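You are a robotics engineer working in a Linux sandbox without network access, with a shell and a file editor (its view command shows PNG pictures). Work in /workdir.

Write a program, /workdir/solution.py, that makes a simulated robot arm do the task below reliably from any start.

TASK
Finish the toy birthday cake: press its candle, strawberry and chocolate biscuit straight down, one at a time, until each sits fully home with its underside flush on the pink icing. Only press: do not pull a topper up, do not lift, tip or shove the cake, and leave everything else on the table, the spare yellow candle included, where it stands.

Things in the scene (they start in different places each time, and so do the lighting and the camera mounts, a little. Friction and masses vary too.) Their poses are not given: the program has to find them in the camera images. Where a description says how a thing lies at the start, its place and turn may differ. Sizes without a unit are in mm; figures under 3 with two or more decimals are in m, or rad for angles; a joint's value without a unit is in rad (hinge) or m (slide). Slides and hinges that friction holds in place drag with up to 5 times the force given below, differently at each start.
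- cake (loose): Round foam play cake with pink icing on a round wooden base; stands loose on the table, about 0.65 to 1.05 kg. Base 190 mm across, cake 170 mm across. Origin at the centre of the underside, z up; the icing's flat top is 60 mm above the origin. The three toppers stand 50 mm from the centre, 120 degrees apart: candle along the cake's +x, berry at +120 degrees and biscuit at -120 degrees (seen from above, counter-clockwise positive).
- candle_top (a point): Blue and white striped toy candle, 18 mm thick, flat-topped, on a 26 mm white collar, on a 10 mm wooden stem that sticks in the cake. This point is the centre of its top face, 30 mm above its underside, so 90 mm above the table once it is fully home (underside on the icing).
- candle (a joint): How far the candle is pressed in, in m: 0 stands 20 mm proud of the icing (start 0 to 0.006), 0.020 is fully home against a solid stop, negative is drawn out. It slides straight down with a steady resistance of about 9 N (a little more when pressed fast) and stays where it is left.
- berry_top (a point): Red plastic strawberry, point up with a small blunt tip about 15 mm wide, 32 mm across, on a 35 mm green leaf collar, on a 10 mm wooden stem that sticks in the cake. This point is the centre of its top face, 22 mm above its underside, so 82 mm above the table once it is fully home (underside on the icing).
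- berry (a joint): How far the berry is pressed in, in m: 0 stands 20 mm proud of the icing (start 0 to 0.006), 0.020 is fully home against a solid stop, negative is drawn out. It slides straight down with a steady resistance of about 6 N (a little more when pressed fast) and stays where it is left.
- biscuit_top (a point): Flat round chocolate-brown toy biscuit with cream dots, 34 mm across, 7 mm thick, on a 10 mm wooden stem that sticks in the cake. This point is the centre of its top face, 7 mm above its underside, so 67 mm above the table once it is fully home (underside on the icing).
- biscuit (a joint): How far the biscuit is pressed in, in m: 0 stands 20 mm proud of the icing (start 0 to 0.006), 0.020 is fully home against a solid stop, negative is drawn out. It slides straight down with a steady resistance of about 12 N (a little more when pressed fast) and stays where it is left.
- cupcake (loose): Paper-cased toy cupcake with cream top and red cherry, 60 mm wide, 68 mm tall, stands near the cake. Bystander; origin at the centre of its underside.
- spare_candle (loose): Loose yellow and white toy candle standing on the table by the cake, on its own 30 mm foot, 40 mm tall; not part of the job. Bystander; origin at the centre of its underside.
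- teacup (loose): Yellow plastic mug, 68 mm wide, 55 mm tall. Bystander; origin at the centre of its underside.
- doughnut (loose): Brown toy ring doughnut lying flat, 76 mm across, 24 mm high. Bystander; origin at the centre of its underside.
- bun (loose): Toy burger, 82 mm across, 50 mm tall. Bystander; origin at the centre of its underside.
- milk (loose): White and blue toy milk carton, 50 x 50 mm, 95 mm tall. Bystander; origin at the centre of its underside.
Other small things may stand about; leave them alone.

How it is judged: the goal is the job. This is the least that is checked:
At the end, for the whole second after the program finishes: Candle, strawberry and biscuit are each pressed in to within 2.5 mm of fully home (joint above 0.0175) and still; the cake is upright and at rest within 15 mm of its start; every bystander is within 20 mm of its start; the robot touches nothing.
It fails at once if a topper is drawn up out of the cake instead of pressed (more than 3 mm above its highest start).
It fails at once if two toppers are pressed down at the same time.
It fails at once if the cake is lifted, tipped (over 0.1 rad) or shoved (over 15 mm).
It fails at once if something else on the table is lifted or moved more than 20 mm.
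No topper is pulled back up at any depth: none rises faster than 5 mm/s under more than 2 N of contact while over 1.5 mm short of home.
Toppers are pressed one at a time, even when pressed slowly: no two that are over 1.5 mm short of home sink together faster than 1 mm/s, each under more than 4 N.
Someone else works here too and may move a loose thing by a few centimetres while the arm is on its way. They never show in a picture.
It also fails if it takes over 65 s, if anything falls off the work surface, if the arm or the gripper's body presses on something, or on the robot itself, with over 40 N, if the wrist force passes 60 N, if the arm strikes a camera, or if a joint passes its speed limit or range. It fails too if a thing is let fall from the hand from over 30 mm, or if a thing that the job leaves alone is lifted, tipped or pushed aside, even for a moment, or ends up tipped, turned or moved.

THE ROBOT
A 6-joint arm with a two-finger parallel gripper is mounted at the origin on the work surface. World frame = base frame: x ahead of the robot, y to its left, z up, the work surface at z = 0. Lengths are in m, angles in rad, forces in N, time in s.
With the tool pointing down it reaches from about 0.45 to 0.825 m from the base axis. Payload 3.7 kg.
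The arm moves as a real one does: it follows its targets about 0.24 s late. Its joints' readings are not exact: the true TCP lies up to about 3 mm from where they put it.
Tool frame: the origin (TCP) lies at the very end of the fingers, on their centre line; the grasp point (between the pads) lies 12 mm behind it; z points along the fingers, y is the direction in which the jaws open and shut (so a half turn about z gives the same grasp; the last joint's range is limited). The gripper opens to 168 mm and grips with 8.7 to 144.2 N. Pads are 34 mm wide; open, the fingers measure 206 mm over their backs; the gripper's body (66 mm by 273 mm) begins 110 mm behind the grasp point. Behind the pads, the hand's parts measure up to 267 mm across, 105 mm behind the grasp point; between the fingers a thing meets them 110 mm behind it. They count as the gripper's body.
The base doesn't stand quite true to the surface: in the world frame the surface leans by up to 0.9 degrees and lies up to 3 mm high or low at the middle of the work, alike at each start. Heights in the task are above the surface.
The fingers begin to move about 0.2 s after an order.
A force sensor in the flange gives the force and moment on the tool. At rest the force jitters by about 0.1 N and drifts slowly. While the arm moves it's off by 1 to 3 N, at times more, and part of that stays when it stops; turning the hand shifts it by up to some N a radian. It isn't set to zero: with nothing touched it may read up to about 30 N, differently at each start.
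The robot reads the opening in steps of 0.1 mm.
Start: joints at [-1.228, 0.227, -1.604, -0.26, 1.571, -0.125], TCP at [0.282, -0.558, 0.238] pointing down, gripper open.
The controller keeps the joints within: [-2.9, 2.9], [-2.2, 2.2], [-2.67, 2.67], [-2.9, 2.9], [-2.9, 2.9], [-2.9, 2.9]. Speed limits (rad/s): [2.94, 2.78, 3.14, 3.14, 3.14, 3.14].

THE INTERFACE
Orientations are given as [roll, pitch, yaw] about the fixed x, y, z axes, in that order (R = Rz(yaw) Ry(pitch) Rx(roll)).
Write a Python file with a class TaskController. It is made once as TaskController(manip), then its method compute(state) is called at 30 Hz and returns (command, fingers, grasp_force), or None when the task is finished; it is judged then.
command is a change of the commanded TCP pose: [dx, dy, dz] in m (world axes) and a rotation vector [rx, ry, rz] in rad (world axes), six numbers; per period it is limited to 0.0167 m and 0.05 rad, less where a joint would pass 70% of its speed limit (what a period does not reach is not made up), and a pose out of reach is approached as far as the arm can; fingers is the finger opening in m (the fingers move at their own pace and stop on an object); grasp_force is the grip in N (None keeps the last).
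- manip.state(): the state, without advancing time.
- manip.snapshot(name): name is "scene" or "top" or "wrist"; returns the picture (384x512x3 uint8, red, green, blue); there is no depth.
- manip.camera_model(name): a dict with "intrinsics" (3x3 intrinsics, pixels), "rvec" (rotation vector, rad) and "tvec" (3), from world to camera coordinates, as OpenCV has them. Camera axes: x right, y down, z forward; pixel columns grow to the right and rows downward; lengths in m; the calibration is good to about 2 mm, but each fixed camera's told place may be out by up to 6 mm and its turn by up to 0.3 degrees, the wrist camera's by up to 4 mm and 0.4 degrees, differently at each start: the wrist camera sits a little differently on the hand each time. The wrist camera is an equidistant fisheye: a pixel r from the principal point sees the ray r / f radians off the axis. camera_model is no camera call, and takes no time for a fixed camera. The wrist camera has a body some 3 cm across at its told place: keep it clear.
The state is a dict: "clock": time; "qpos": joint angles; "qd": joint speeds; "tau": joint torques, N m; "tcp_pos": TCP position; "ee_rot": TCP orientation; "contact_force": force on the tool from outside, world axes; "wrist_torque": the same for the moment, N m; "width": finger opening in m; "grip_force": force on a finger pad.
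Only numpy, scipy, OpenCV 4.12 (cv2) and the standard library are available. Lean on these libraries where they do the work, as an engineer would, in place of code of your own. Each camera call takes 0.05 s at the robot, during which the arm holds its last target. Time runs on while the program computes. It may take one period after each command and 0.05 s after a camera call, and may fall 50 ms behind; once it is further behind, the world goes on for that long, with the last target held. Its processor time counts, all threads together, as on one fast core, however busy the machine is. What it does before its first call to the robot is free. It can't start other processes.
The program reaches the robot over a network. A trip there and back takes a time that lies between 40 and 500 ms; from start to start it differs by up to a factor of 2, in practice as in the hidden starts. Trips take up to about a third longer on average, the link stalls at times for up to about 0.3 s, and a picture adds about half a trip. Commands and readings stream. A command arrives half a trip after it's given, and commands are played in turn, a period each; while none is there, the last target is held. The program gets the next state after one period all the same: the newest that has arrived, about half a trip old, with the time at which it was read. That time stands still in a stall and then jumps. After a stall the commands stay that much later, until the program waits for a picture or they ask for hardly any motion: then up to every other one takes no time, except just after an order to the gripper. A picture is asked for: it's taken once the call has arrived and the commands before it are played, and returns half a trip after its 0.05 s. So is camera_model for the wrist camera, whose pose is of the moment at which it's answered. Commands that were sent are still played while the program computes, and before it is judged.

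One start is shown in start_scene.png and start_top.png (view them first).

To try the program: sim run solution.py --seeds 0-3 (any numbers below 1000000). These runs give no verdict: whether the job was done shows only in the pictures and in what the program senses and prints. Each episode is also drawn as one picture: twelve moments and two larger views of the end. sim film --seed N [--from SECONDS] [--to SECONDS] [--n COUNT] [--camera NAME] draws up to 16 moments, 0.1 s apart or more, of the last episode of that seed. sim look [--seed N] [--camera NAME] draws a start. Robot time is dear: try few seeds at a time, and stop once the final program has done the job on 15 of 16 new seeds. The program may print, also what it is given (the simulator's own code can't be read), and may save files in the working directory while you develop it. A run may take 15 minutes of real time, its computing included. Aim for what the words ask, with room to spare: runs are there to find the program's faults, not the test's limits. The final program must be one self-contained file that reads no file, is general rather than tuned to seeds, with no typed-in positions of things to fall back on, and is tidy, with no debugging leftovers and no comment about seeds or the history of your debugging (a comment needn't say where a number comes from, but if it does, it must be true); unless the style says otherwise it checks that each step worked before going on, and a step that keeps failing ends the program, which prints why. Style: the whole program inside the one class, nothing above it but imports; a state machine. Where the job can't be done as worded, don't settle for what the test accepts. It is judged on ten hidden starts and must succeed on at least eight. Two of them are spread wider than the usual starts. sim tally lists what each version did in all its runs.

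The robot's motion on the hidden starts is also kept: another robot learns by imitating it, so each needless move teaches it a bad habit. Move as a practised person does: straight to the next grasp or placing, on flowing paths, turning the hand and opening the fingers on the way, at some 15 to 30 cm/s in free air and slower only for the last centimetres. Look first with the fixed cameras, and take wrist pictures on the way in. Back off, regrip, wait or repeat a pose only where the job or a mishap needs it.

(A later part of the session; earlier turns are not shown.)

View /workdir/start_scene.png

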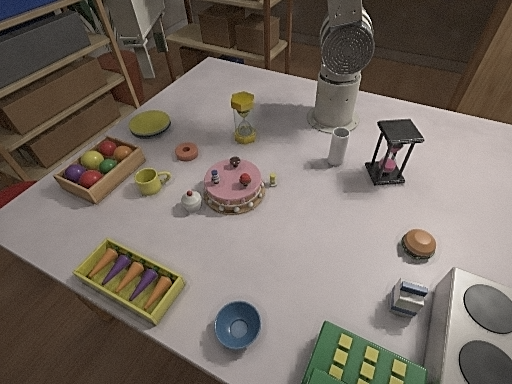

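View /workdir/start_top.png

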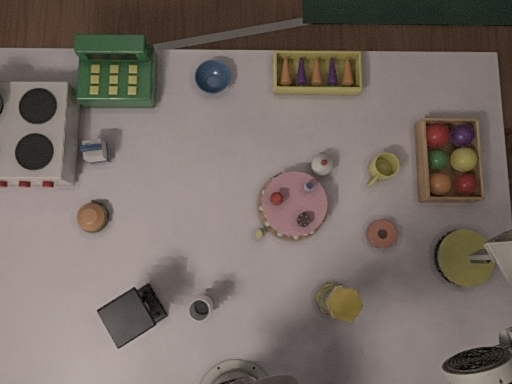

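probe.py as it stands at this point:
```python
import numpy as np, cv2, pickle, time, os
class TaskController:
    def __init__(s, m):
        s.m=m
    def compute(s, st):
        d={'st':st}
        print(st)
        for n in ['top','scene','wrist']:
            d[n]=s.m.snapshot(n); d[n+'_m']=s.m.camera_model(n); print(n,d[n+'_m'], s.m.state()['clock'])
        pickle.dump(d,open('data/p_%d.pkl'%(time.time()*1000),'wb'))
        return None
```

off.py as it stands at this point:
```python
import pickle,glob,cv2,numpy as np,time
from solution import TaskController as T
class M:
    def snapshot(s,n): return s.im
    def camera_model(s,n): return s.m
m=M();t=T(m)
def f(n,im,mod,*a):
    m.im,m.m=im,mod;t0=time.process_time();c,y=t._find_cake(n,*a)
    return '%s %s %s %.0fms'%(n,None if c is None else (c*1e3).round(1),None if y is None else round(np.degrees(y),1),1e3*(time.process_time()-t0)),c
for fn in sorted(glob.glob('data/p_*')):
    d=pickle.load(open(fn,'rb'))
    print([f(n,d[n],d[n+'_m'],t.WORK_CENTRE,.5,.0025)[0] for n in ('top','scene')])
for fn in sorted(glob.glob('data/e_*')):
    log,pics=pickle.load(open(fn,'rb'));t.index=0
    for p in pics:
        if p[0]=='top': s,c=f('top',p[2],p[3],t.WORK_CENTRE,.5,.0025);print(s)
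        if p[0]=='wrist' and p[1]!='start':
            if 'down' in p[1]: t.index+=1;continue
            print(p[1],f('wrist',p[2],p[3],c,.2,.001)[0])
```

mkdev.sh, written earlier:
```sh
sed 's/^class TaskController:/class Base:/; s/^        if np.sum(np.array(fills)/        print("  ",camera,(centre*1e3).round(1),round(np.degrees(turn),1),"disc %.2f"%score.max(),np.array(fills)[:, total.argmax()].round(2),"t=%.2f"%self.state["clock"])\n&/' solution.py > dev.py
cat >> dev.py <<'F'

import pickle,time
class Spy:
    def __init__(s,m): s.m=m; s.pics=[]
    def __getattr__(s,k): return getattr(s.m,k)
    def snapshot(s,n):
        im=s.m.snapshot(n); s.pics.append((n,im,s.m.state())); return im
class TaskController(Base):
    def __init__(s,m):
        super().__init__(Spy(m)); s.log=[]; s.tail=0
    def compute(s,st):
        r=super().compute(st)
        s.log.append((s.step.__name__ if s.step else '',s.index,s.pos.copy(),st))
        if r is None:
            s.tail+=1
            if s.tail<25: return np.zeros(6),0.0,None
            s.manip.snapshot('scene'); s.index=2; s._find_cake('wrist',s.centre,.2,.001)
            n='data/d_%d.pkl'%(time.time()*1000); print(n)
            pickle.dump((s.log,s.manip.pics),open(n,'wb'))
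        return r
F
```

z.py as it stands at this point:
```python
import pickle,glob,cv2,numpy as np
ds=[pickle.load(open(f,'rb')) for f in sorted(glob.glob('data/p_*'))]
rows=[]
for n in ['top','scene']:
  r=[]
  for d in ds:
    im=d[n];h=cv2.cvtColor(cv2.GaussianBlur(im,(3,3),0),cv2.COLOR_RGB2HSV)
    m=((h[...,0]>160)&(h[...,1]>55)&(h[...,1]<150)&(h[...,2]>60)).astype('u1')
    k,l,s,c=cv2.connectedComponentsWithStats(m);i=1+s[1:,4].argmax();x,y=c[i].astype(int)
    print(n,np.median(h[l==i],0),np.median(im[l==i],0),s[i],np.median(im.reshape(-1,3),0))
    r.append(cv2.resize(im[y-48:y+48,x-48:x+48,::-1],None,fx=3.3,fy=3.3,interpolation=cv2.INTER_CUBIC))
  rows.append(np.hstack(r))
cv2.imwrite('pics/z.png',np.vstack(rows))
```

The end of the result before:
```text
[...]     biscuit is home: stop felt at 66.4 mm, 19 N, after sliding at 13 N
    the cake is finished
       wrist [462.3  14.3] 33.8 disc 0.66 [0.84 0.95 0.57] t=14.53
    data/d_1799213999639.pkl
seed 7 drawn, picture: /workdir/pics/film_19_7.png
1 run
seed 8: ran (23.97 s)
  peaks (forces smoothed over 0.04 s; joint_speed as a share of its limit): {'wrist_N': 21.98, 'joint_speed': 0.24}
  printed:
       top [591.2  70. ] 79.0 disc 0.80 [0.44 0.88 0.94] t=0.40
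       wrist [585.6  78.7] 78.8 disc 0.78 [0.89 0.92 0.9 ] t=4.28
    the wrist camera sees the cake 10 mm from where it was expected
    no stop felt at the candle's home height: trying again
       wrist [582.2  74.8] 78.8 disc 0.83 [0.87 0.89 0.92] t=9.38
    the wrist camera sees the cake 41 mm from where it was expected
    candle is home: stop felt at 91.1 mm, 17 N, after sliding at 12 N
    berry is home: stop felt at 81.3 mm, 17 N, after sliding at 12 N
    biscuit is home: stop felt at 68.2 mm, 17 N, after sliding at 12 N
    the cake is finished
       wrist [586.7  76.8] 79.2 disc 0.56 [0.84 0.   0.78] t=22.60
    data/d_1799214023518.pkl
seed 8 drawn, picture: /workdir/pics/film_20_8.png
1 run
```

```bash
cd /workdir; cat solution.py; awk 'length>120' solution.py; sim run solution.py --seeds 100-107
```

```text
from collections import deque

import cv2
import numpy as np
from scipy.spatial.transform import Rotation


class TaskController:
    """Presses the candle, berry and biscuit home with the tips of the shut fingers.

    prepare -> locate -> travel -> settle -> look -> (reach -> press) x 3 -> leave

    A fixed camera finds the cake and a wrist picture on the way in refines it. A
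    topper counts as home once the force sensor feels a solid stop at its home height.
    Each state is a method that returns a command, or None once it has handed over.
    """

    DT = 1 / 30
    MAX_TRIES = 3

    # The cake (m). Toppers go tallest first, which keeps the hops between them low.
    ICING_Z = 0.060
    ICING_RADIUS = 0.085
    TOPPER_CIRCLE = 0.050
    STROKE = 0.020
    TOPPERS = (  # name, bearing on the cake, height of its top when home, radius
        ("candle", 0.0, 0.090, 0.009),
        ("berry", 2 * np.pi / 3, 0.082, 0.015),
        ("biscuit", -2 * np.pi / 3, 0.067, 0.017),
    )

    # Looking (m).
    WORK_CENTRE = np.array([0.60, 0.0])
    WORK_HALF_WIDTH = 0.50
    LOOK_Z = 0.160
    LOOK_STANDOFF = 0.035  # short of the topper and the cake's centre, which the fingers would hide

    # Moving (m, s).
    ARM_LAG = 0.24
    INNER_REACH = 0.41  # nearer the base than this, the hand leans in to spare the elbow
    HAND_LENGTH = 0.35
    TRAVEL_RADIUS = 0.52
    FREE_SPEED = 0.27
    ACCELERATION = 0.6
    BRAKING = 1.8  # speed = BRAKING * distance ** (2/3) is a constant-jerk stop
    PRESS_SPEED = 0.030
    CREEP_SPEED = 0.0015
    PRESS_EASING = 0.2
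    ENTRY_GAP = 0.008
    HOP_HEIGHT = 0.035
    LEAVE_Z = 0.140

    # Pressing (N, m, s).
    GRIP = 40.0
    COMPLIANCE = 0.0001  # how far the arm yields per newton of load
    NOMINAL_DRAG = 12.0
    STOP_RISE = 5.0  # load beyond the sliding drag that shows the stop
    PUSH_RISE = 18.0  # load beyond the sliding drag that is aimed for
    MAX_LOAD = 50.0
    PRESS_TIMEOUT = 9.0

    def __init__(self, manip):
        self.manip = manip
        self.step = self._prepare
        self.state = None
        self.pos = None  # commanded TCP position
        self.angles = None  # commanded roll, pitch and yaw
        self.wrist_lens = None
        self.wrist_mount = None  # tool to wrist camera, 4x4
        self.centre = None  # cake centre (x, y)
        self.cake_yaw = None
        self.index = 0  # topper in hand
        self.height_error = None  # felt minus nominal home height, once one is felt
        self.waited = 0.0
        self.failures = {}
        self.readings = deque(maxlen=5)  # (clock, TCP height, upward force)

    def compute(self, state):
        self.state = state
        if not self.readings or state["clock"] > self.readings[-1][0]:
            self.readings.append((state["clock"], state["tcp_pos"][2], state["contact_force"][2]))
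        while self.step is not None:
            command = self.step()
            if command is not None:
                return command, 0.0, self.GRIP
        return None

    # ------------------------------------------------------------------ states

    def _prepare(self):
        """Note the start pose and, while the arm stands, where the wrist camera sits on the hand."""
        self.pos = np.array(self.state["tcp_pos"], float)
        self.angles = np.array(self.state["ee_rot"], float)
        self.wrist_lens, world_to_camera = self._camera("wrist")
        self.wrist_mount = world_to_camera @ self._tool_pose()
        self.step = self._locate

    def _locate(self):
        """Find the cake with a fixed camera."""
        camera = ("top", "scene")[self.failures.get("locate", 0) % 2]
        self.centre, self.cake_yaw = self._find_cake(camera, self.WORK_CENTRE, self.WORK_HALF_WIDTH, 0.0025)
        if self.cake_yaw is not None:
            self._start_travel()
        elif not self._may_retry("locate", f"the {camera} camera does not show the cake and its toppers"):
            self.step = None

    def _settle(self):
        """Let the arm catch up with its target, so that the picture matches the pose read."""
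        self.waited += self.DT
        if self.waited <= self.ARM_LAG:
            return np.zeros(6)
        self.waited = 0.0
        self.step = self._look

    def _look(self):
        """Refine the cake's pose with the wrist camera; it may have been moved meanwhile."""
        centre, cake_yaw = self._find_cake("wrist", self.centre, 0.20, 0.001)
        self.pos[2] = self.state["tcp_pos"][2]
        if centre is not None:
            shift = np.linalg.norm(centre - self.centre)
            print(f"the wrist camera sees the cake {shift * 1000:.0f} mm from where it was expected")
            self.centre = centre
        if cake_yaw is None:
            if self._may_retry("look", "the wrist camera does not show the cake and its toppers"):
                self._start_second_look(self.failures["look"])
            else:
                self.step = None
        elif self.state["width"] > 0.004:
            if not self._may_retry("shut", "the fingers are not shut"):
                self.step = None
        else:
            self.cake_yaw = cake_yaw
            self._start_reach()

    def _begin_press(self):
        self.zero_force = None
        self.drag = self.NOMINAL_DRAG
        self.press_start = self.state["clock"]
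        self.step = self._press

    def _press(self):
        """Push straight down until the load rises beyond the sliding drag and the tip stands."""
        name, _, nominal_home, _ = self.TOPPERS[self.index]
        height_known = self.height_error is not None
        home = nominal_home + (self.height_error or 0.0)
        window = 0.0045 if height_known else 0.007
        _, heights, forces = np.array(self.readings).T
        z = heights[-1]

        if self.zero_force is None or z > home + self.STROKE + window:
            self.zero_force = np.median(forces)
        load = np.median(forces[-3:]) - self.zero_force
        if z > home + window:
            self.drag = max(self.NOMINAL_DRAG, np.median(forces) - self.zero_force)

        standing = np.ptp(heights[-4:]) < 0.0003
        if abs(z - home) <= window and standing and load > self.drag + self.STOP_RISE:
            print(f"{name} is home: stop felt at {z * 1000:.1f} mm, {load:.0f} N, after sliding at {self.drag:.0f} N")
            return self._topper_done(z - nominal_home)
        if z < home - window:
            return self._press_failed(f"no stop felt at the {name}'s home height")
        if load > self.MAX_LOAD or self.state["clock"] - self.press_start > self.PRESS_TIMEOUT:
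            return self._press_failed(f"the {name} is stuck {(z - home) * 1000:.1f} mm from home under {load:.0f} N")

        # Readings come late, so the load is bounded through the target: it runs to the
        # expected stop, and beyond that stays a set deflection below the last reading.
        blind_load = min(self.drag + (4.0 if height_known else 0.0), 0.7 * self.MAX_LOAD)
        push_load = min(self.drag + self.PUSH_RISE, self.MAX_LOAD)
        goal = min(home - blind_load * self.COMPLIANCE, z - push_load * self.COMPLIANCE)
        speed = np.clip((self.pos[2] - goal) / self.PRESS_EASING, self.CREEP_SPEED, self.PRESS_SPEED)
        return self._command(self.pos - [0.0, 0.0, speed * self.DT], self.angles)

    def _follow(self):
        """Run along the planned path, turning the hand on the way."""
        length = self.path_s[-1]
        left = length - self.travelled
        if left <= 1e-6:
            self.step = self.after_path
            return None
        self.speed = min(
            self.FREE_SPEED,
            self.speed + self.ACCELERATION * self.DT,
            self.end_speed + self.BRAKING * left ** (2 / 3),
        )
        self.travelled = min(length, self.travelled + self.speed * self.DT)
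        point = np.array([np.interp(self.travelled, self.path_s, axis) for axis in self.path.T])
        first, last = self.path_angles
        return self._command(point, first + (last - first) * self.travelled / length)

    # ------------------------------------------------------------- transitions

    def _start_travel(self):
        """Head for the look point, bowing outward only if the line runs too near the base."""
        goal = self._look_point()
        middle = (self.pos + goal) / 2
        middle[:2] *= max(1.0, self.TRAVEL_RADIUS / np.linalg.norm(middle[:2]))
        facing_out = np.arctan2(self.centre[1], self.centre[0])
        self._start_path(self._bezier(self.pos, middle, goal), self._settle, np.r_[self.angles[0], 0.0, facing_out])

    def _start_reach(self):
        """Arc over to the topper and come down on it vertically, already at pressing speed."""
        spot = self._topper_xy()
        top = self.TOPPERS[self.index][2] + self.STROKE + (self.height_error or 0.0)
        crest = top + self.HOP_HEIGHT
        rise = np.r_[self.pos[:2], max(crest, self.pos[2])]
        arc = self._bezier(self.pos, rise, np.r_[spot, crest], np.r_[spot, top + self.ENTRY_GAP])
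        lean = max(0.0, self.INNER_REACH - np.linalg.norm(spot)) / self.HAND_LENGTH
        self._start_path(arc, self._begin_press, np.r_[self.angles[0], lean, self.angles[2]], self.PRESS_SPEED)

    def _start_second_look(self, wider):
        """Rise clear of the toppers and go to a point with a wider view."""
        goal = self._look_point(wider)
        self._start_path(self._bezier(self.pos, np.r_[self.pos[:2], goal[2]], goal), self._settle)

    def _start_leave(self):
        """Lift straight up, clear of the toppers, and finish."""
        self._start_path([self.pos, np.r_[self.pos[:2], self.LEAVE_Z]], None)

    def _topper_done(self, height_error):
        self.height_error = height_error
        self.index += 1
        if self.index < len(self.TOPPERS):
            self._start_reach()
        else:
            print("the cake is finished")
            self._start_leave()

    def _press_failed(self, reason):
        if self._may_retry(self.TOPPERS[self.index][0], reason):
            self._start_second_look(1)
        else:
            self._start_leave()

    def _may_retry(self, what, reason):
        self.failures[what] = self.failures.get(what, 0) + 1
        retry = self.failures[what] < self.MAX_TRIES
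        print(f"{reason}: {'trying again' if retry else 'giving up'}")
        return retry

    # ------------------------------------------------------------------ motion

    def _topper_xy(self):
        bearing = self.cake_yaw + self.TOPPERS[self.index][1]
        return self.centre + self.TOPPER_CIRCLE * np.array([np.cos(bearing), np.sin(bearing)])

    def _look_point(self, wider=0):
        """Where the wrist camera sees the cake; each step wider is higher and further back."""
        outward = self.centre / np.linalg.norm(self.centre)
        spot = self._topper_xy()
        beyond_centre = max(0.0, (spot - self.centre) @ outward)
        xy = spot - (beyond_centre + self.LOOK_STANDOFF + 0.02 * wider) * outward
        xy *= max(1.0, self.INNER_REACH / np.linalg.norm(xy))
        return np.r_[xy, self.LOOK_Z + 0.04 * wider]

    @staticmethod
    def _bezier(*controls):
        t = np.linspace(0.0, 1.0, 80)[:, None, None]
        points = np.array(controls)[None]
        while points.shape[1] > 1:
            points = (1 - t) * points[:, :-1] + t * points[:, 1:]
        return points[:, 0]

    def _start_path(self, points, after, angles=None, end_speed=0.0):
        self.path = np.array(points)
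        self.path_s = np.r_[0.0, np.cumsum(np.linalg.norm(np.diff(self.path, axis=0), axis=1))]
        self.path_angles = (self.angles, self.angles if angles is None else angles)
        self.travelled = self.speed = 0.0
        self.end_speed = end_speed
        self.after_path = after
        self.step = self._follow

    def _command(self, pos, angles):
        turn = Rotation.from_euler("xyz", angles) * Rotation.from_euler("xyz", self.angles).inv()
        command = np.r_[pos - self.pos, turn.as_rotvec()]
        self.pos, self.angles = pos, angles
        return command

    # ------------------------------------------------------------------ vision

    @staticmethod
    def _transform(rotation, translation):
        return np.vstack([np.c_[rotation.as_matrix(), translation], [0.0, 0.0, 0.0, 1.0]])

    def _tool_pose(self):
        return self._transform(Rotation.from_euler("xyz", self.state["ee_rot"]), self.state["tcp_pos"])

    def _camera(self, name):
        """The intrinsics and the world-to-camera transform."""
        model = self.manip.camera_model(name)
        return np.array(model["intrinsics"]), self._transform(Rotation.from_rotvec(model["rvec"]), model["tvec"])

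    def _find_cake(self, camera, around, half_width, cell):
        """Take a picture; return the cake's centre and turn, each None if it is not seen."""
        masks = self._colour_masks(self.manip.snapshot(camera))
        self.state = self.manip.state()
        if camera == "wrist":
            view = cv2.fisheye, self.wrist_lens, self.wrist_mount @ np.linalg.inv(self._tool_pose())
        else:
            view = cv2, *self._camera(camera)

        def plan_view(mask, middle, cells, z):
            return self._plan_view(masks[mask], view, middle, cells, cell, z)

        # The centre: the disc that holds the most pink and has none just outside.
        cells = round(half_width / cell)
        outer = (self.ICING_RADIUS + 0.010) / cell
        disc = self._disc(self.ICING_RADIUS / cell, outer)
        rim = self._disc(outer) - disc
        pink = plan_view("icing", around, cells, self.ICING_Z)
        score = cv2.filter2D(pink, -1, (disc - rim) / disc.sum(), borderType=cv2.BORDER_CONSTANT)
        if score.max() < 0.35:
            return None, None
        rows, columns = np.nonzero(score > score.max() - 0.002)
        centre = around + (np.array([columns.mean(), rows.mean()]) - cells) * cell

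        # The turn: the one at which the three toppers' colours best fill their places.
        cells = round(self.ICING_RADIUS / cell)
        turns = np.radians(np.arange(0.0, 360.0, 0.5))
        fills = []
        for i, (name, bearing, home, radius) in enumerate(self.TOPPERS):
            top = home if i < self.index else home + 0.85 * self.STROKE
            seen_z = top - (0.012 if name == "berry" else 0.0)  # a berry is widest below its tip
            spot = self._disc(radius / cell)
            fill = cv2.filter2D(plan_view(name, centre, cells, seen_z), -1, spot / spot.sum())
            ring = cells + self.TOPPER_CIRCLE / cell * np.array([np.cos(turns + bearing), np.sin(turns + bearing)])
            ring = ring.astype(np.float32)
            fills.append(cv2.remap(fill, ring[:1], ring[1:], cv2.INTER_LINEAR)[0])
        total = np.sum(fills, axis=0)
        turn = np.angle(np.exp(1j * turns[total > total.max() - 0.08]).sum())
        if np.sum(np.array(fills)[:, total.argmax()] > 0.4) < 2:
            return centre, None
        return centre, turn

    @staticmethod
    def _colour_masks(picture):
        """Classify by colour ratios relative to the table's, which shadows hardly change."""
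        red, green, blue = cv2.split(np.log(cv2.GaussianBlur(picture.astype(np.float32), (0, 0), 0.8) + 2))
        table = green > np.percentile(green[::4, ::4], 60)
        redness, blueness = red - green, blue - green
        redness -= np.median(redness[table])
        blueness -= np.median(blueness[table])
        reddish = (redness > 0.075) & (redness < 0.4)
        return {
            "icing": reddish & (blueness > 0.015),
            "biscuit": reddish & (blueness < 0.015),
            "berry": redness > 0.45,
            "candle": blueness - redness > 0.18,
        }

    @staticmethod
    def _plan_view(mask, view, middle, cells, cell, z):
        """Resample a mask onto a level grid at height z: columns along x, rows along y."""
        projection, intrinsics, world_to_camera = view
        corner = np.r_[middle - cells * cell, z, 1.0]
        grid_to_ray = np.c_[world_to_camera[:3, :2] * cell, world_to_camera[:3] @ corner]
        map_x, map_y = projection.initUndistortRectifyMap(
            intrinsics, np.zeros(4), np.linalg.inv(grid_to_ray), np.eye(3), (2 * cells + 1,) * 2, cv2.CV_32FC1
        )
        return cv2.remap(mask.astype(np.float32), map_x, map_y, cv2.INTER_LINEAR)

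    @staticmethod
    def _disc(radius, half_size=None):
        """A soft-edged disc kernel; sizes in cells."""
        half_size = int(np.ceil(half_size or radius))
        rows, columns = np.ogrid[-half_size:half_size + 1, -half_size:half_size + 1]
        return np.clip(radius + 0.5 - np.hypot(rows, columns), 0.0, 1.0).astype(np.float32)
seed 100: ran (14.78 s)
  peaks (forces smoothed over 0.04 s; joint_speed as a share of its limit): {'wrist_N': 26.11, 'joint_speed': 0.23}
  printed:
    the top camera does not show the cake and its toppers: trying again
    the wrist camera sees the cake 4 mm from where it was expected
    candle is home: stop felt at 90.3 mm, 19 N, after sliding at 13 N
    berry is home: stop felt at 80.7 mm, 17 N, after sliding at 12 N
    biscuit is home: stop felt at 67.7 mm, 19 N, after sliding at 13 N
    the cake is finished
seed 101: ran (14.41 s)
  peaks (forces smoothed over 0.04 s; joint_speed as a share of its limit): {'wrist_N': 27.36, 'joint_speed': 0.24}
  printed:
    the wrist camera sees the cake 6 mm from where it was expected
    candle is home: stop felt at 89.4 mm, 19 N, after sliding at 14 N
    berry is home: stop felt at 80.0 mm, 18 N, after sliding at 13 N
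    biscuit is home: stop felt at 66.1 mm, 21 N, after sliding at 14 N
    the cake is finished
seed 102: ran (16.27 s)
  peaks (forces smoothed over 0.04 s; joint_speed as a share of its limit): {'wrist_N': 36.06, 'joint_speed': 0.19}
  printed:
    the top camera does not show the cake and its toppers: trying again
    the wrist camera sees the cake 3 mm from where it was expected
    candle is home: stop felt at 88.0 mm, 21 N, after sliding at 14 N
    berry is home: stop felt at 79.1 mm, 18 N, after sliding at 13 N
    biscuit is home: stop felt at 66.2 mm, 19 N, after sliding at 13 N
    the cake is finished
seed 103: ran (14.37 s)
  peaks (forces smoothed over 0.04 s; joint_speed as a share of its limit): {'wrist_N': 32.05, 'joint_speed': 0.22}
  printed:
    the wrist camera sees the cake 6 mm from where it was expected
    candle is home: stop felt at 88.8 mm, 20 N, after sliding at 14 N
    berry is home: stop felt at 80.8 mm, 17 N, after sliding at 12 N
    biscuit is home: stop felt at 66.8 mm, 24 N, after sliding at 13 N
    the cake is finished
seed 104: ran (14.49 s)
  peaks (forces smoothed over 0.04 s; joint_speed as a share of its limit): {'wrist_N': 26.27, 'joint_speed': 0.22}
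  printed:
    the wrist camera sees the cake 3 mm from where it was expected
    candle is home: stop felt at 90.7 mm, 19 N, after sliding at 14 N
    berry is home: stop felt at 81.0 mm, 18 N, after sliding at 12 N
    biscuit is home: stop felt at 67.4 mm, 19 N, after sliding at 13 N
    the cake is finished
seed 105: ran (14.51 s)
  peaks (forces smoothed over 0.04 s; joint_speed as a share of its limit): {'wrist_N': 32.92, 'joint_speed': 0.23}
  printed:
    the wrist camera sees the cake 9 mm from where it was expected
    candle is home: stop felt at 90.4 mm, 19 N, after sliding at 14 N
    berry is home: stop felt at 82.2 mm, 18 N, after sliding at 13 N
    biscuit is home: stop felt at 68.3 mm, 22 N, after sliding at 13 N
    the cake is finished
seed 106: ran (14.34 s)
  peaks (forces smoothed over 0.04 s; joint_speed as a share of its limit): {'wrist_N': 36.83, 'joint_speed': 0.23}
  printed:
    the wrist camera sees the cake 11 mm from where it was expected
    candle is home: stop felt at 89.4 mm, 18 N, after sliding at 12 N
    berry is home: stop felt at 81.5 mm, 18 N, after sliding at 13 N
    biscuit is home: stop felt at 67.0 mm, 24 N, after sliding at 13 N
    the cake is finished
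seed 107: ran (14.54 s)
  peaks (forces smoothed over 0.04 s; joint_speed as a share of its limit): {'wrist_N': 30.91, 'joint_speed': 0.22}
  printed:
    the wrist camera sees the cake 11 mm from where it was expected
    candle is home: stop felt at 89.1 mm, 19 N, after sliding at 14 N
    berry is home: stop felt at 80.8 mm, 18 N, after sliding at 13 N
    biscuit is home: stop felt at 66.4 mm, 23 N, after sliding at 13 N
    the cake is finished
seed 100 drawn, picture: /workdir/pics/film_28_100.png
seed 101 drawn, picture: /workdir/pics/film_28_101.png
seed 102 drawn, picture: /workdir/pics/film_28_102.png
seed 103 drawn, picture: /workdir/pics/film_28_103.png
seed 104 drawn, picture: /workdir/pics/film_28_104.png
seed 105 drawn, picture: /workdir/pics/film_28_105.png
seed 106 drawn, picture: /workdir/pics/film_28_106.png
seed 107 drawn, picture: /workdir/pics/film_28_107.png
8 run
```

```bash
cd /workdir; sed -i '/print(st)/d; s/; print(n,d.*//' probe.py; sim run probe.py --seeds 100,102 >/dev/null; sim run probe.py --seeds 200-211 | tail -1
cat > off.py <<'E'
import pickle,glob,cv2,numpy as np,time
from dev import Base as T
class M:
    def snapshot(s,n): return s.d[n]
    def camera_model(s,n): return s.d[n+'_m']
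    def state(s): return s.d['st']
m=M();t=T(m);rows=[]
for fn in sorted(glob.glob('data/p_*')):
    m.d=d=pickle.load(open(fn,'rb'));print(fn)
    for n in ('top','scene'):
        c,y=t._find_cake(n,t.WORK_CENTRE,.5,.0025)
        if y is None or fn==sorted(glob.glob('data/p_*'))[0]:
            print('   FAIL',n,c)
            k=t._colour_masks(d[n]);v=np.zeros_like(d[n])
            for a,col in dict(icing=(255,150,200),biscuit=(90,60,20),berry=(255,0,0),candle=(0,0,255)).items(): v[k[a]]=col
            rows.append(np.vstack([d[n],v])[...,::-1])
cv2.imwrite('pics/z.png',np.hstack(rows[-4:]))
E
python3 off.py
```

View /workdir/pics/z.png

```text
12 run
data/p_1799213410091.pkl
   top [660.   42.5] 147.2 disc 0.81 [0.42 0.81 0.93] t=0.00
   FAIL top [0.66   0.0425]
   scene [645.  40.] 145.8 disc 0.81 [0.48 0.69 0.82] t=0.00
   FAIL scene [0.645 0.04 ]
data/p_1799213410172.pkl
   top [537.5  16.2] -161.0 disc 0.80 [0.47 0.81 0.85] t=0.00
   scene [542.5  10. ] -161.5 disc 0.83 [0.68 0.93 0.76] t=0.00
data/p_1799213410784.pkl
   top [ 585. -145.] 142.5 disc 0.82 [0.51 0.85 0.9 ] t=0.00
   scene [ 586.2 -137.5] 141.5 disc 0.78 [0.7  0.95 0.86] t=0.00
data/p_1799213410867.pkl
   top [562.5  37.5] -158.0 disc 0.82 [0.34 0.77 0.88] t=0.00
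   scene [553.8  40. ] -158.2 disc 0.80 [0.58 0.86 0.82] t=0.00
data/p_1799213413698.pkl
   top [570.  -56.2] -86.8 disc 0.79 [0.32 0.78 0.92] t=0.00
   scene [570.  -56.2] -88.5 disc 0.77 [0.18 0.37 0.93] t=0.00
   FAIL scene [ 0.57    -0.05625]
data/p_1799213414034.pkl
   top [522.5 -16.2] -13.5 disc 0.81 [0.5  0.77 0.85] t=0.00
   scene [522.5 -17.5] -10.5 disc 0.80 [0.54 0.91 0.82] t=0.00
data/p_1799214078737.pkl
   top [557.5   3.8] 99.8 disc 0.81 [0.15 0.4  0.93] t=0.00
   scene [555.   12.5] 99.0 disc 0.82 [0.4  0.87 0.85] t=0.00
data/p_1799214078835.pkl
   top [ 467.5 -122.5] 154.2 disc 0.80 [0.37 0.33 0.91] t=0.00
   FAIL top [ 0.4675 -0.1225]
   scene [ 462.5 -125. ] 153.8 disc 0.80 [0.7  0.84 0.85] t=0.00
data/p_1799214082972.pkl
   top [517.5  43.8] 80.2 disc 0.81 [0.4  0.81 0.87] t=0.00
   scene [527.5  35. ] 78.0 disc 0.70 [0.17 0.66 0.52] t=0.00
data/p_1799214083016.pkl
   top [602.5 -65. ] 10.2 disc 0.81 [0.27 0.88 0.9 ] t=0.00
   scene [597.5 -62.5] 13.3 disc 0.64 [0.   0.77 0.31] t=0.00
   FAIL scene [ 0.5975 -0.0625]
data/p_1799214083133.pkl
   top [498.3 115.8] -68.8 disc 0.81 [0.5  0.8  0.83] t=0.00
   scene [498.7 115. ] -157.2 disc 0.64 [0.   0.59 0.14] t=0.00
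   FAIL scene [0.49875 0.115  ]
data/p_1799214083164.pkl
   top [532.5  32.5] -32.3 disc 0.81 [0.51 0.78 0.91] t=0.00
   scene [532.5  33.8] -30.8 disc 0.80 [0.56 0.87 0.84] t=0.00
data/p_1799214086985.pkl
   top [ 625.  -162.5] -125.8 disc 0.81 [0.33 0.78 0.87] t=0.00
   scene [ 618.8 -167.5] -127.0 disc 0.79 [0.69 0.93 0.87] t=0.00
data/p_1799214087247.pkl
   top [487.5 -21.2] 85.8 disc 0.81 [0.53 0.85 0.93] t=0.00
   scene [486.2 -20. ] 85.5 disc 0.79 [0.44 0.89 0.77] t=0.00
data/p_1799214087461.pkl
   top [645.  -33.8] -140.0 disc 0.79 [0.27 0.68 0.93] t=0.00
   scene [642.5 -35. ] -140.2 disc 0.80 [0.39 0.6  0.52] t=0.00
data/p_1799214087505.pkl
   top [667.5 -42.5] 132.0 disc 0.81 [0.32 0.86 0.94] t=0.00
   scene [665. -40.] 131.8 disc 0.80 [0.72 0.87 0.87] t=0.00
data/p_1799214091172.pkl
   top [635.  -13.8] -89.0 disc 0.79 [0.43 0.77 0.79] t=0.00
   scene [635. -10.] -89.0 disc 0.77 [0.   0.46 0.76] t=0.00
data/p_1799214091379.pkl
   top [485.   58.8] 17.8 disc 0.81 [0.22 0.64 0.88] t=0.00
   scene [479.2  65.8] 19.0 disc 0.77 [0.53 0.96 0.9 ] t=0.00
data/p_1799214092045.pkl
   top [622.5 -51.3] -153.8 disc 0.79 [0.49 0.78 0.93] t=0.00
   scene [621.2 -40. ] -153.0 disc 0.80 [0.74 0.92 0.89] t=0.00
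data/p_1799214092212.pkl
   top [645.  -86.3] -51.5 disc 0.79 [0.25 0.82 0.86] t=0.00
   scene [647.5 -83.8] -53.3 disc 0.78 [0.12 0.46 0.83] t=0.00
```

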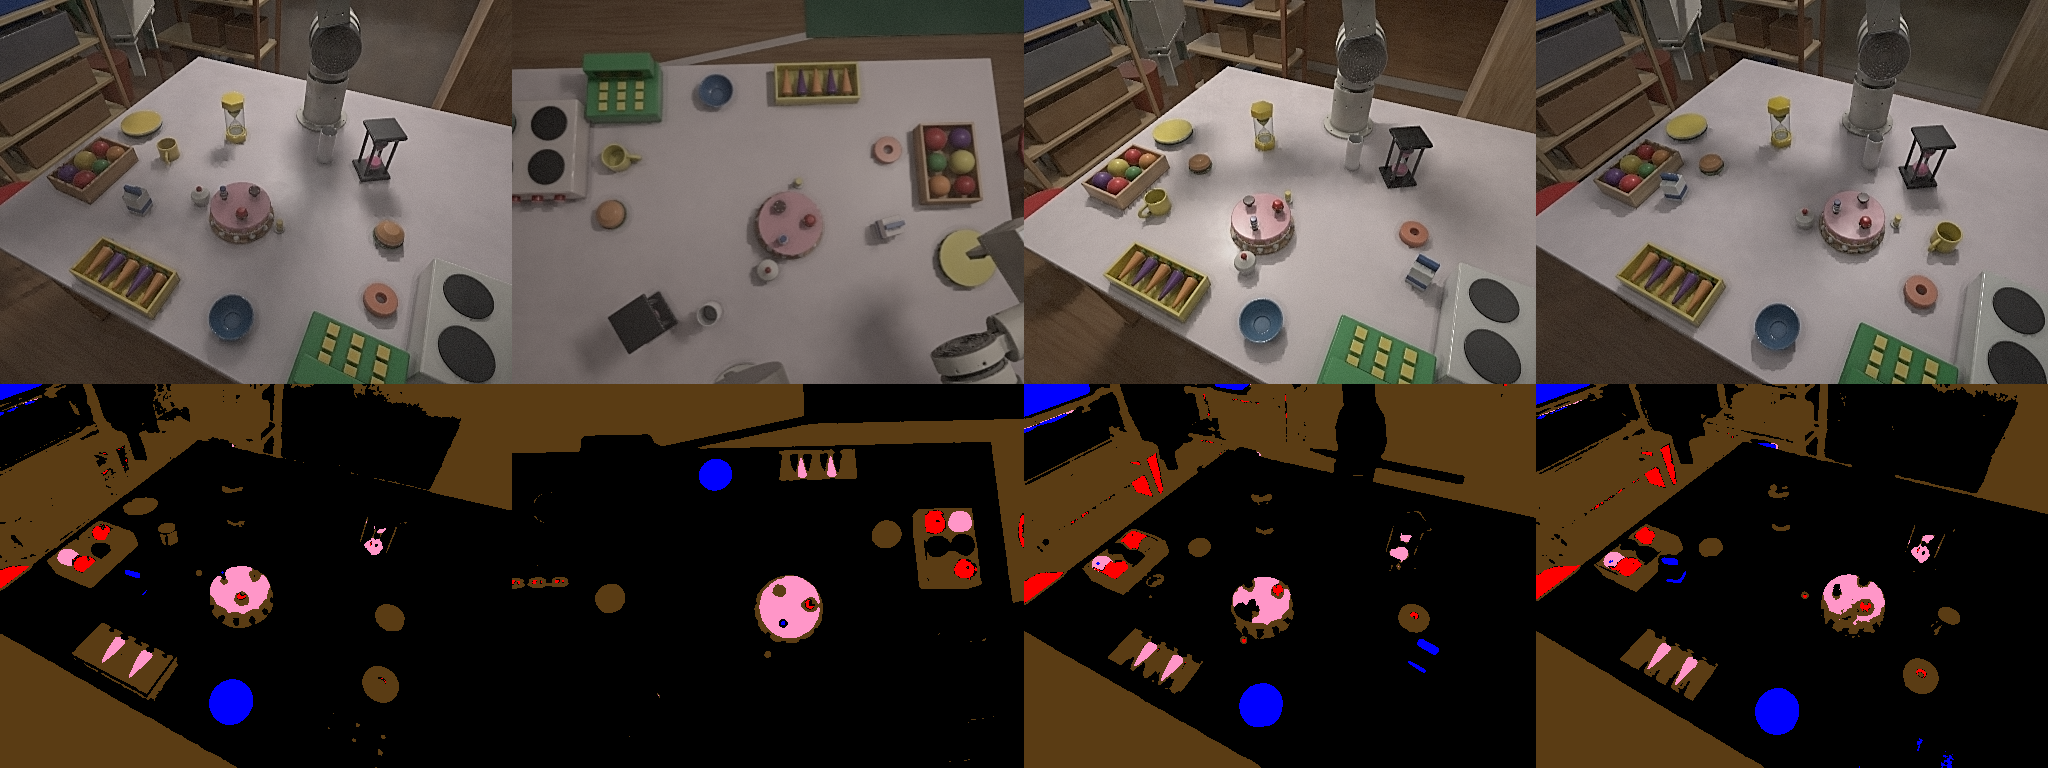

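```bash
cd /workdir; python3 - <<'E'
s=open('solution.py').read()
def rep(a,b):
    global s
    assert a in s,a
    s=s.replace(a,b)
rep('''        reddish = (redness > 0.075) & (redness < 0.4)
        return {
            "icing": reddish & (blueness > 0.015),
            "biscuit": reddish & (blueness < 0.015),
            "berry": redness > 0.45,
            "candle": blueness - redness > 0.18,
''','''        red_enough = 0.3  # low, because glare washes the berry out
        return {
            "icing": (redness > 0.06) & (redness < red_enough) & (blueness > 0.01),
            "biscuit": (redness > 0.03) & (redness < red_enough) & (blueness < 0.005),
            "berry": redness > red_enough,
            "candle": blueness - redness > 0.1,
''')
rep('''        self.centre, self.cake_yaw = self._find_cake(camera, self.WORK_CENTRE, self.WORK_HALF_WIDTH, 0.0025)
        if self.cake_yaw is not None:
            self._start_travel()
        elif not self._may_retry("locate", f"the {camera} camera does not show the cake and its toppers"):''','''        self.centre, self.cake_yaw = self._find_cake(camera, self.WORK_CENTRE, self.WORK_HALF_WIDTH, 0.0025)
        if self.centre is not None:
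            self._start_travel()
        elif not self._may_retry("locate", f"the {camera} camera does not show the cake"):''')
rep('''        spot = self._topper_xy()
        beyond_centre''','''        spot = self.centre if self.cake_yaw is None else self._topper_xy()
        beyond_centre''')
rep("self.index = 0  # topper in hand","self.index = 0  # the topper being worked on")
rep("""        self.pos[2] = self.state["tcp_pos"][2]
""","""        self.pos[2] = self.state["tcp_pos"][2]  # the press relies on target and reading agreeing at rest
""")
rep('''    Each state is a method that returns a command, or None once it has handed over.
''','''    Each state is a method that returns a command, or None once it has handed over;
    travel, reach and leave are planned paths, all run by _follow.
''')
open('solution.py','w').write(s)
E
sh mkdev.sh
cat >> off.py <<'E'
print('wrist')
m.d=d;t.state=d['st'];t._prepare();rows=[]
for fn in sorted(glob.glob('data/d_*')):
    log,pics=pickle.load(open(fn,'rb'))
    p=[p for p in pics if p[0]=='wrist'][0];m.d={'wrist':p[1],'st':p[2]}
    t._find_cake('wrist',p[2]['tcp_pos'][:2]+[.05,0],.2,.001)
    k=t._colour_masks(p[1]);v=np.zeros_like(p[1])
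    for a,col in dict(icing=(255,150,200),biscuit=(90,60,20),berry=(255,0,0),candle=(0,0,255)).items(): v[k[a]]=col
    rows.append(v[40:300,110:410,::-1])
cv2.imwrite('pics/z.png',np.vstack([np.hstack(rows[:6]),np.hstack(rows[6:12])]))
E
python3 off.py | grep -v data/
```

View /workdir/pics/z.png

```text
   top [660.   43.8] 148.0 disc 0.84 [0.62 0.92 0.8 ] t=0.00
   FAIL top [0.66    0.04375]
   scene [645.  40.] 145.0 disc 0.82 [0.74 0.97 0.69] t=0.00
   FAIL scene [0.645 0.04 ]
   top [537.5  17.5] -161.0 disc 0.83 [0.59 0.96 0.76] t=0.00
   scene [542.5  10. ] -160.8 disc 0.84 [0.87 1.   0.65] t=0.00
   top [ 586.2 -145. ] 142.8 disc 0.84 [0.65 0.95 0.79] t=0.00
   scene [ 586.2 -137.5] 141.2 disc 0.79 [0.91 0.99 0.78] t=0.00
   top [562.5  37.5] -158.2 disc 0.85 [0.58 0.94 0.75] t=0.00
   scene [552.5  40. ] -159.0 disc 0.80 [0.82 0.92 0.68] t=0.00
   top [570.  -56.2] -88.2 disc 0.82 [0.55 0.94 0.78] t=0.00
   scene [570. -55.] -86.2 disc 0.81 [0.58 0.93 0.83] t=0.00
   top [523.7 -17.5] -13.3 disc 0.84 [0.55 0.91 0.76] t=0.00
   scene [522.5 -17.5] -11.0 disc 0.80 [0.69 1.   0.88] t=0.00
   top [557.5   5. ] 101.0 disc 0.84 [0.41 0.9  0.78] t=0.00
   scene [555.   12.5] 98.5 disc 0.83 [0.58 0.96 0.67] t=0.00
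   top [ 467.5 -122.5] 154.0 disc 0.83 [0.67 0.93 0.78] t=0.00
   scene [ 461.2 -125. ] 154.0 disc 0.79 [0.9  0.95 0.64] t=0.00
   top [517.5  45. ] 80.8 disc 0.84 [0.59 0.95 0.74] t=0.00
   scene [525.  35.] 77.8 disc 0.77 [0.46 0.76 0.77] t=0.00
   top [602.5 -65. ] 10.0 disc 0.84 [0.51 0.99 0.82] t=0.00
   scene [597.5 -65. ] 13.5 disc 0.70 [0.14 0.96 0.61] t=0.00
   top [498.7 116.2] -70.5 disc 0.84 [0.74 0.92 0.66] t=0.00
   scene [497.5 115. ] -64.3 disc 0.76 [0.44 0.72 0.21] t=0.00
   top [533.8  32.5] -33.0 disc 0.83 [0.6  0.9  0.81] t=0.00
   scene [532.5  33.8] -29.5 disc 0.80 [0.67 0.99 0.83] t=0.00
   top [ 625.  -162.5] -127.8 disc 0.84 [0.55 0.96 0.79] t=0.00
   scene [ 617.5 -167.5] -126.5 disc 0.79 [0.84 1.   0.72] t=0.00
   top [490.  -21.2] 88.0 disc 0.84 [0.64 0.95 0.75] t=0.00
   scene [485. -20.] 84.2 disc 0.79 [0.64 0.9  0.58] t=0.00
   top [645.  -33.8] -141.3 disc 0.83 [0.52 0.93 0.79] t=0.00
   scene [640. -35.] -139.3 disc 0.83 [0.74 0.93 0.73] t=0.00
   top [667.5 -42.5] 133.2 disc 0.84 [0.56 0.96 0.79] t=0.00
   scene [663.8 -40. ] 130.8 disc 0.81 [0.82 0.91 0.7 ] t=0.00
   top [635. -15.] -90.3 disc 0.83 [0.56 0.92 0.74] t=0.00
   scene [635.  -11.2] -87.0 disc 0.81 [0.4  0.86 0.75] t=0.00
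   top [485.  60.] 18.2 disc 0.84 [0.45 0.91 0.76] t=0.00
   scene [478.8  66.2] 18.5 disc 0.77 [0.67 0.99 0.75] t=0.00
   top [622.5 -52.5] -153.8 disc 0.83 [0.73 0.98 0.85] t=0.00
   scene [620.  -41.2] -153.0 disc 0.80 [0.89 0.99 0.81] t=0.00
   top [645. -85.] -53.3 disc 0.83 [0.38 0.91 0.81] t=0.00
   scene [647.5 -85. ] -50.8 disc 0.81 [0.48 0.93 0.74] t=0.00
wrist
   wrist [550.3  46.3] -156.8 disc 0.85 [0.92 0.97 0.9 ] t=3.88
   wrist [575.7 -45. ] -85.5 disc 0.81 [0.78 0.93 0.84] t=3.48
   wrist [527.  -7.] -12.8 disc 0.67 [0.9  0.99 0.1 ] t=4.03
   wrist [ 586.5 -128.6] 143.2 disc 0.85 [0.89 0.99 0.89] t=3.41
   wrist [461.7  14.8] 34.0 disc 0.77 [ 0.97 -0.    0.93] t=3.91
   wrist [497.8  65.8] -82.8 disc 0.81 [0.77 0.99 0.95] t=3.86
   wrist [524.6 -11.4] -13.5 disc 0.76 [0.95 0.98 0.88] t=4.19
   wrist [585.7  78. ] 79.0 disc 0.79 [0.93 0.99 0.94] t=4.21
   wrist [618.4  17.7] -17.5 disc 0.77 [0.95 0.98 0.8 ] t=3.90
   wrist [ 480.2 -110.1] 45.8 disc 0.79 [0.89 0.97 0.82] t=3.87
   wrist [461.7  15.3] 33.5 disc 0.67 [0.96 0.   0.94] t=4.00
   wrist [586.2  78.3] 79.0 disc 0.79 [0.94 0.98 0.93] t=4.28
```

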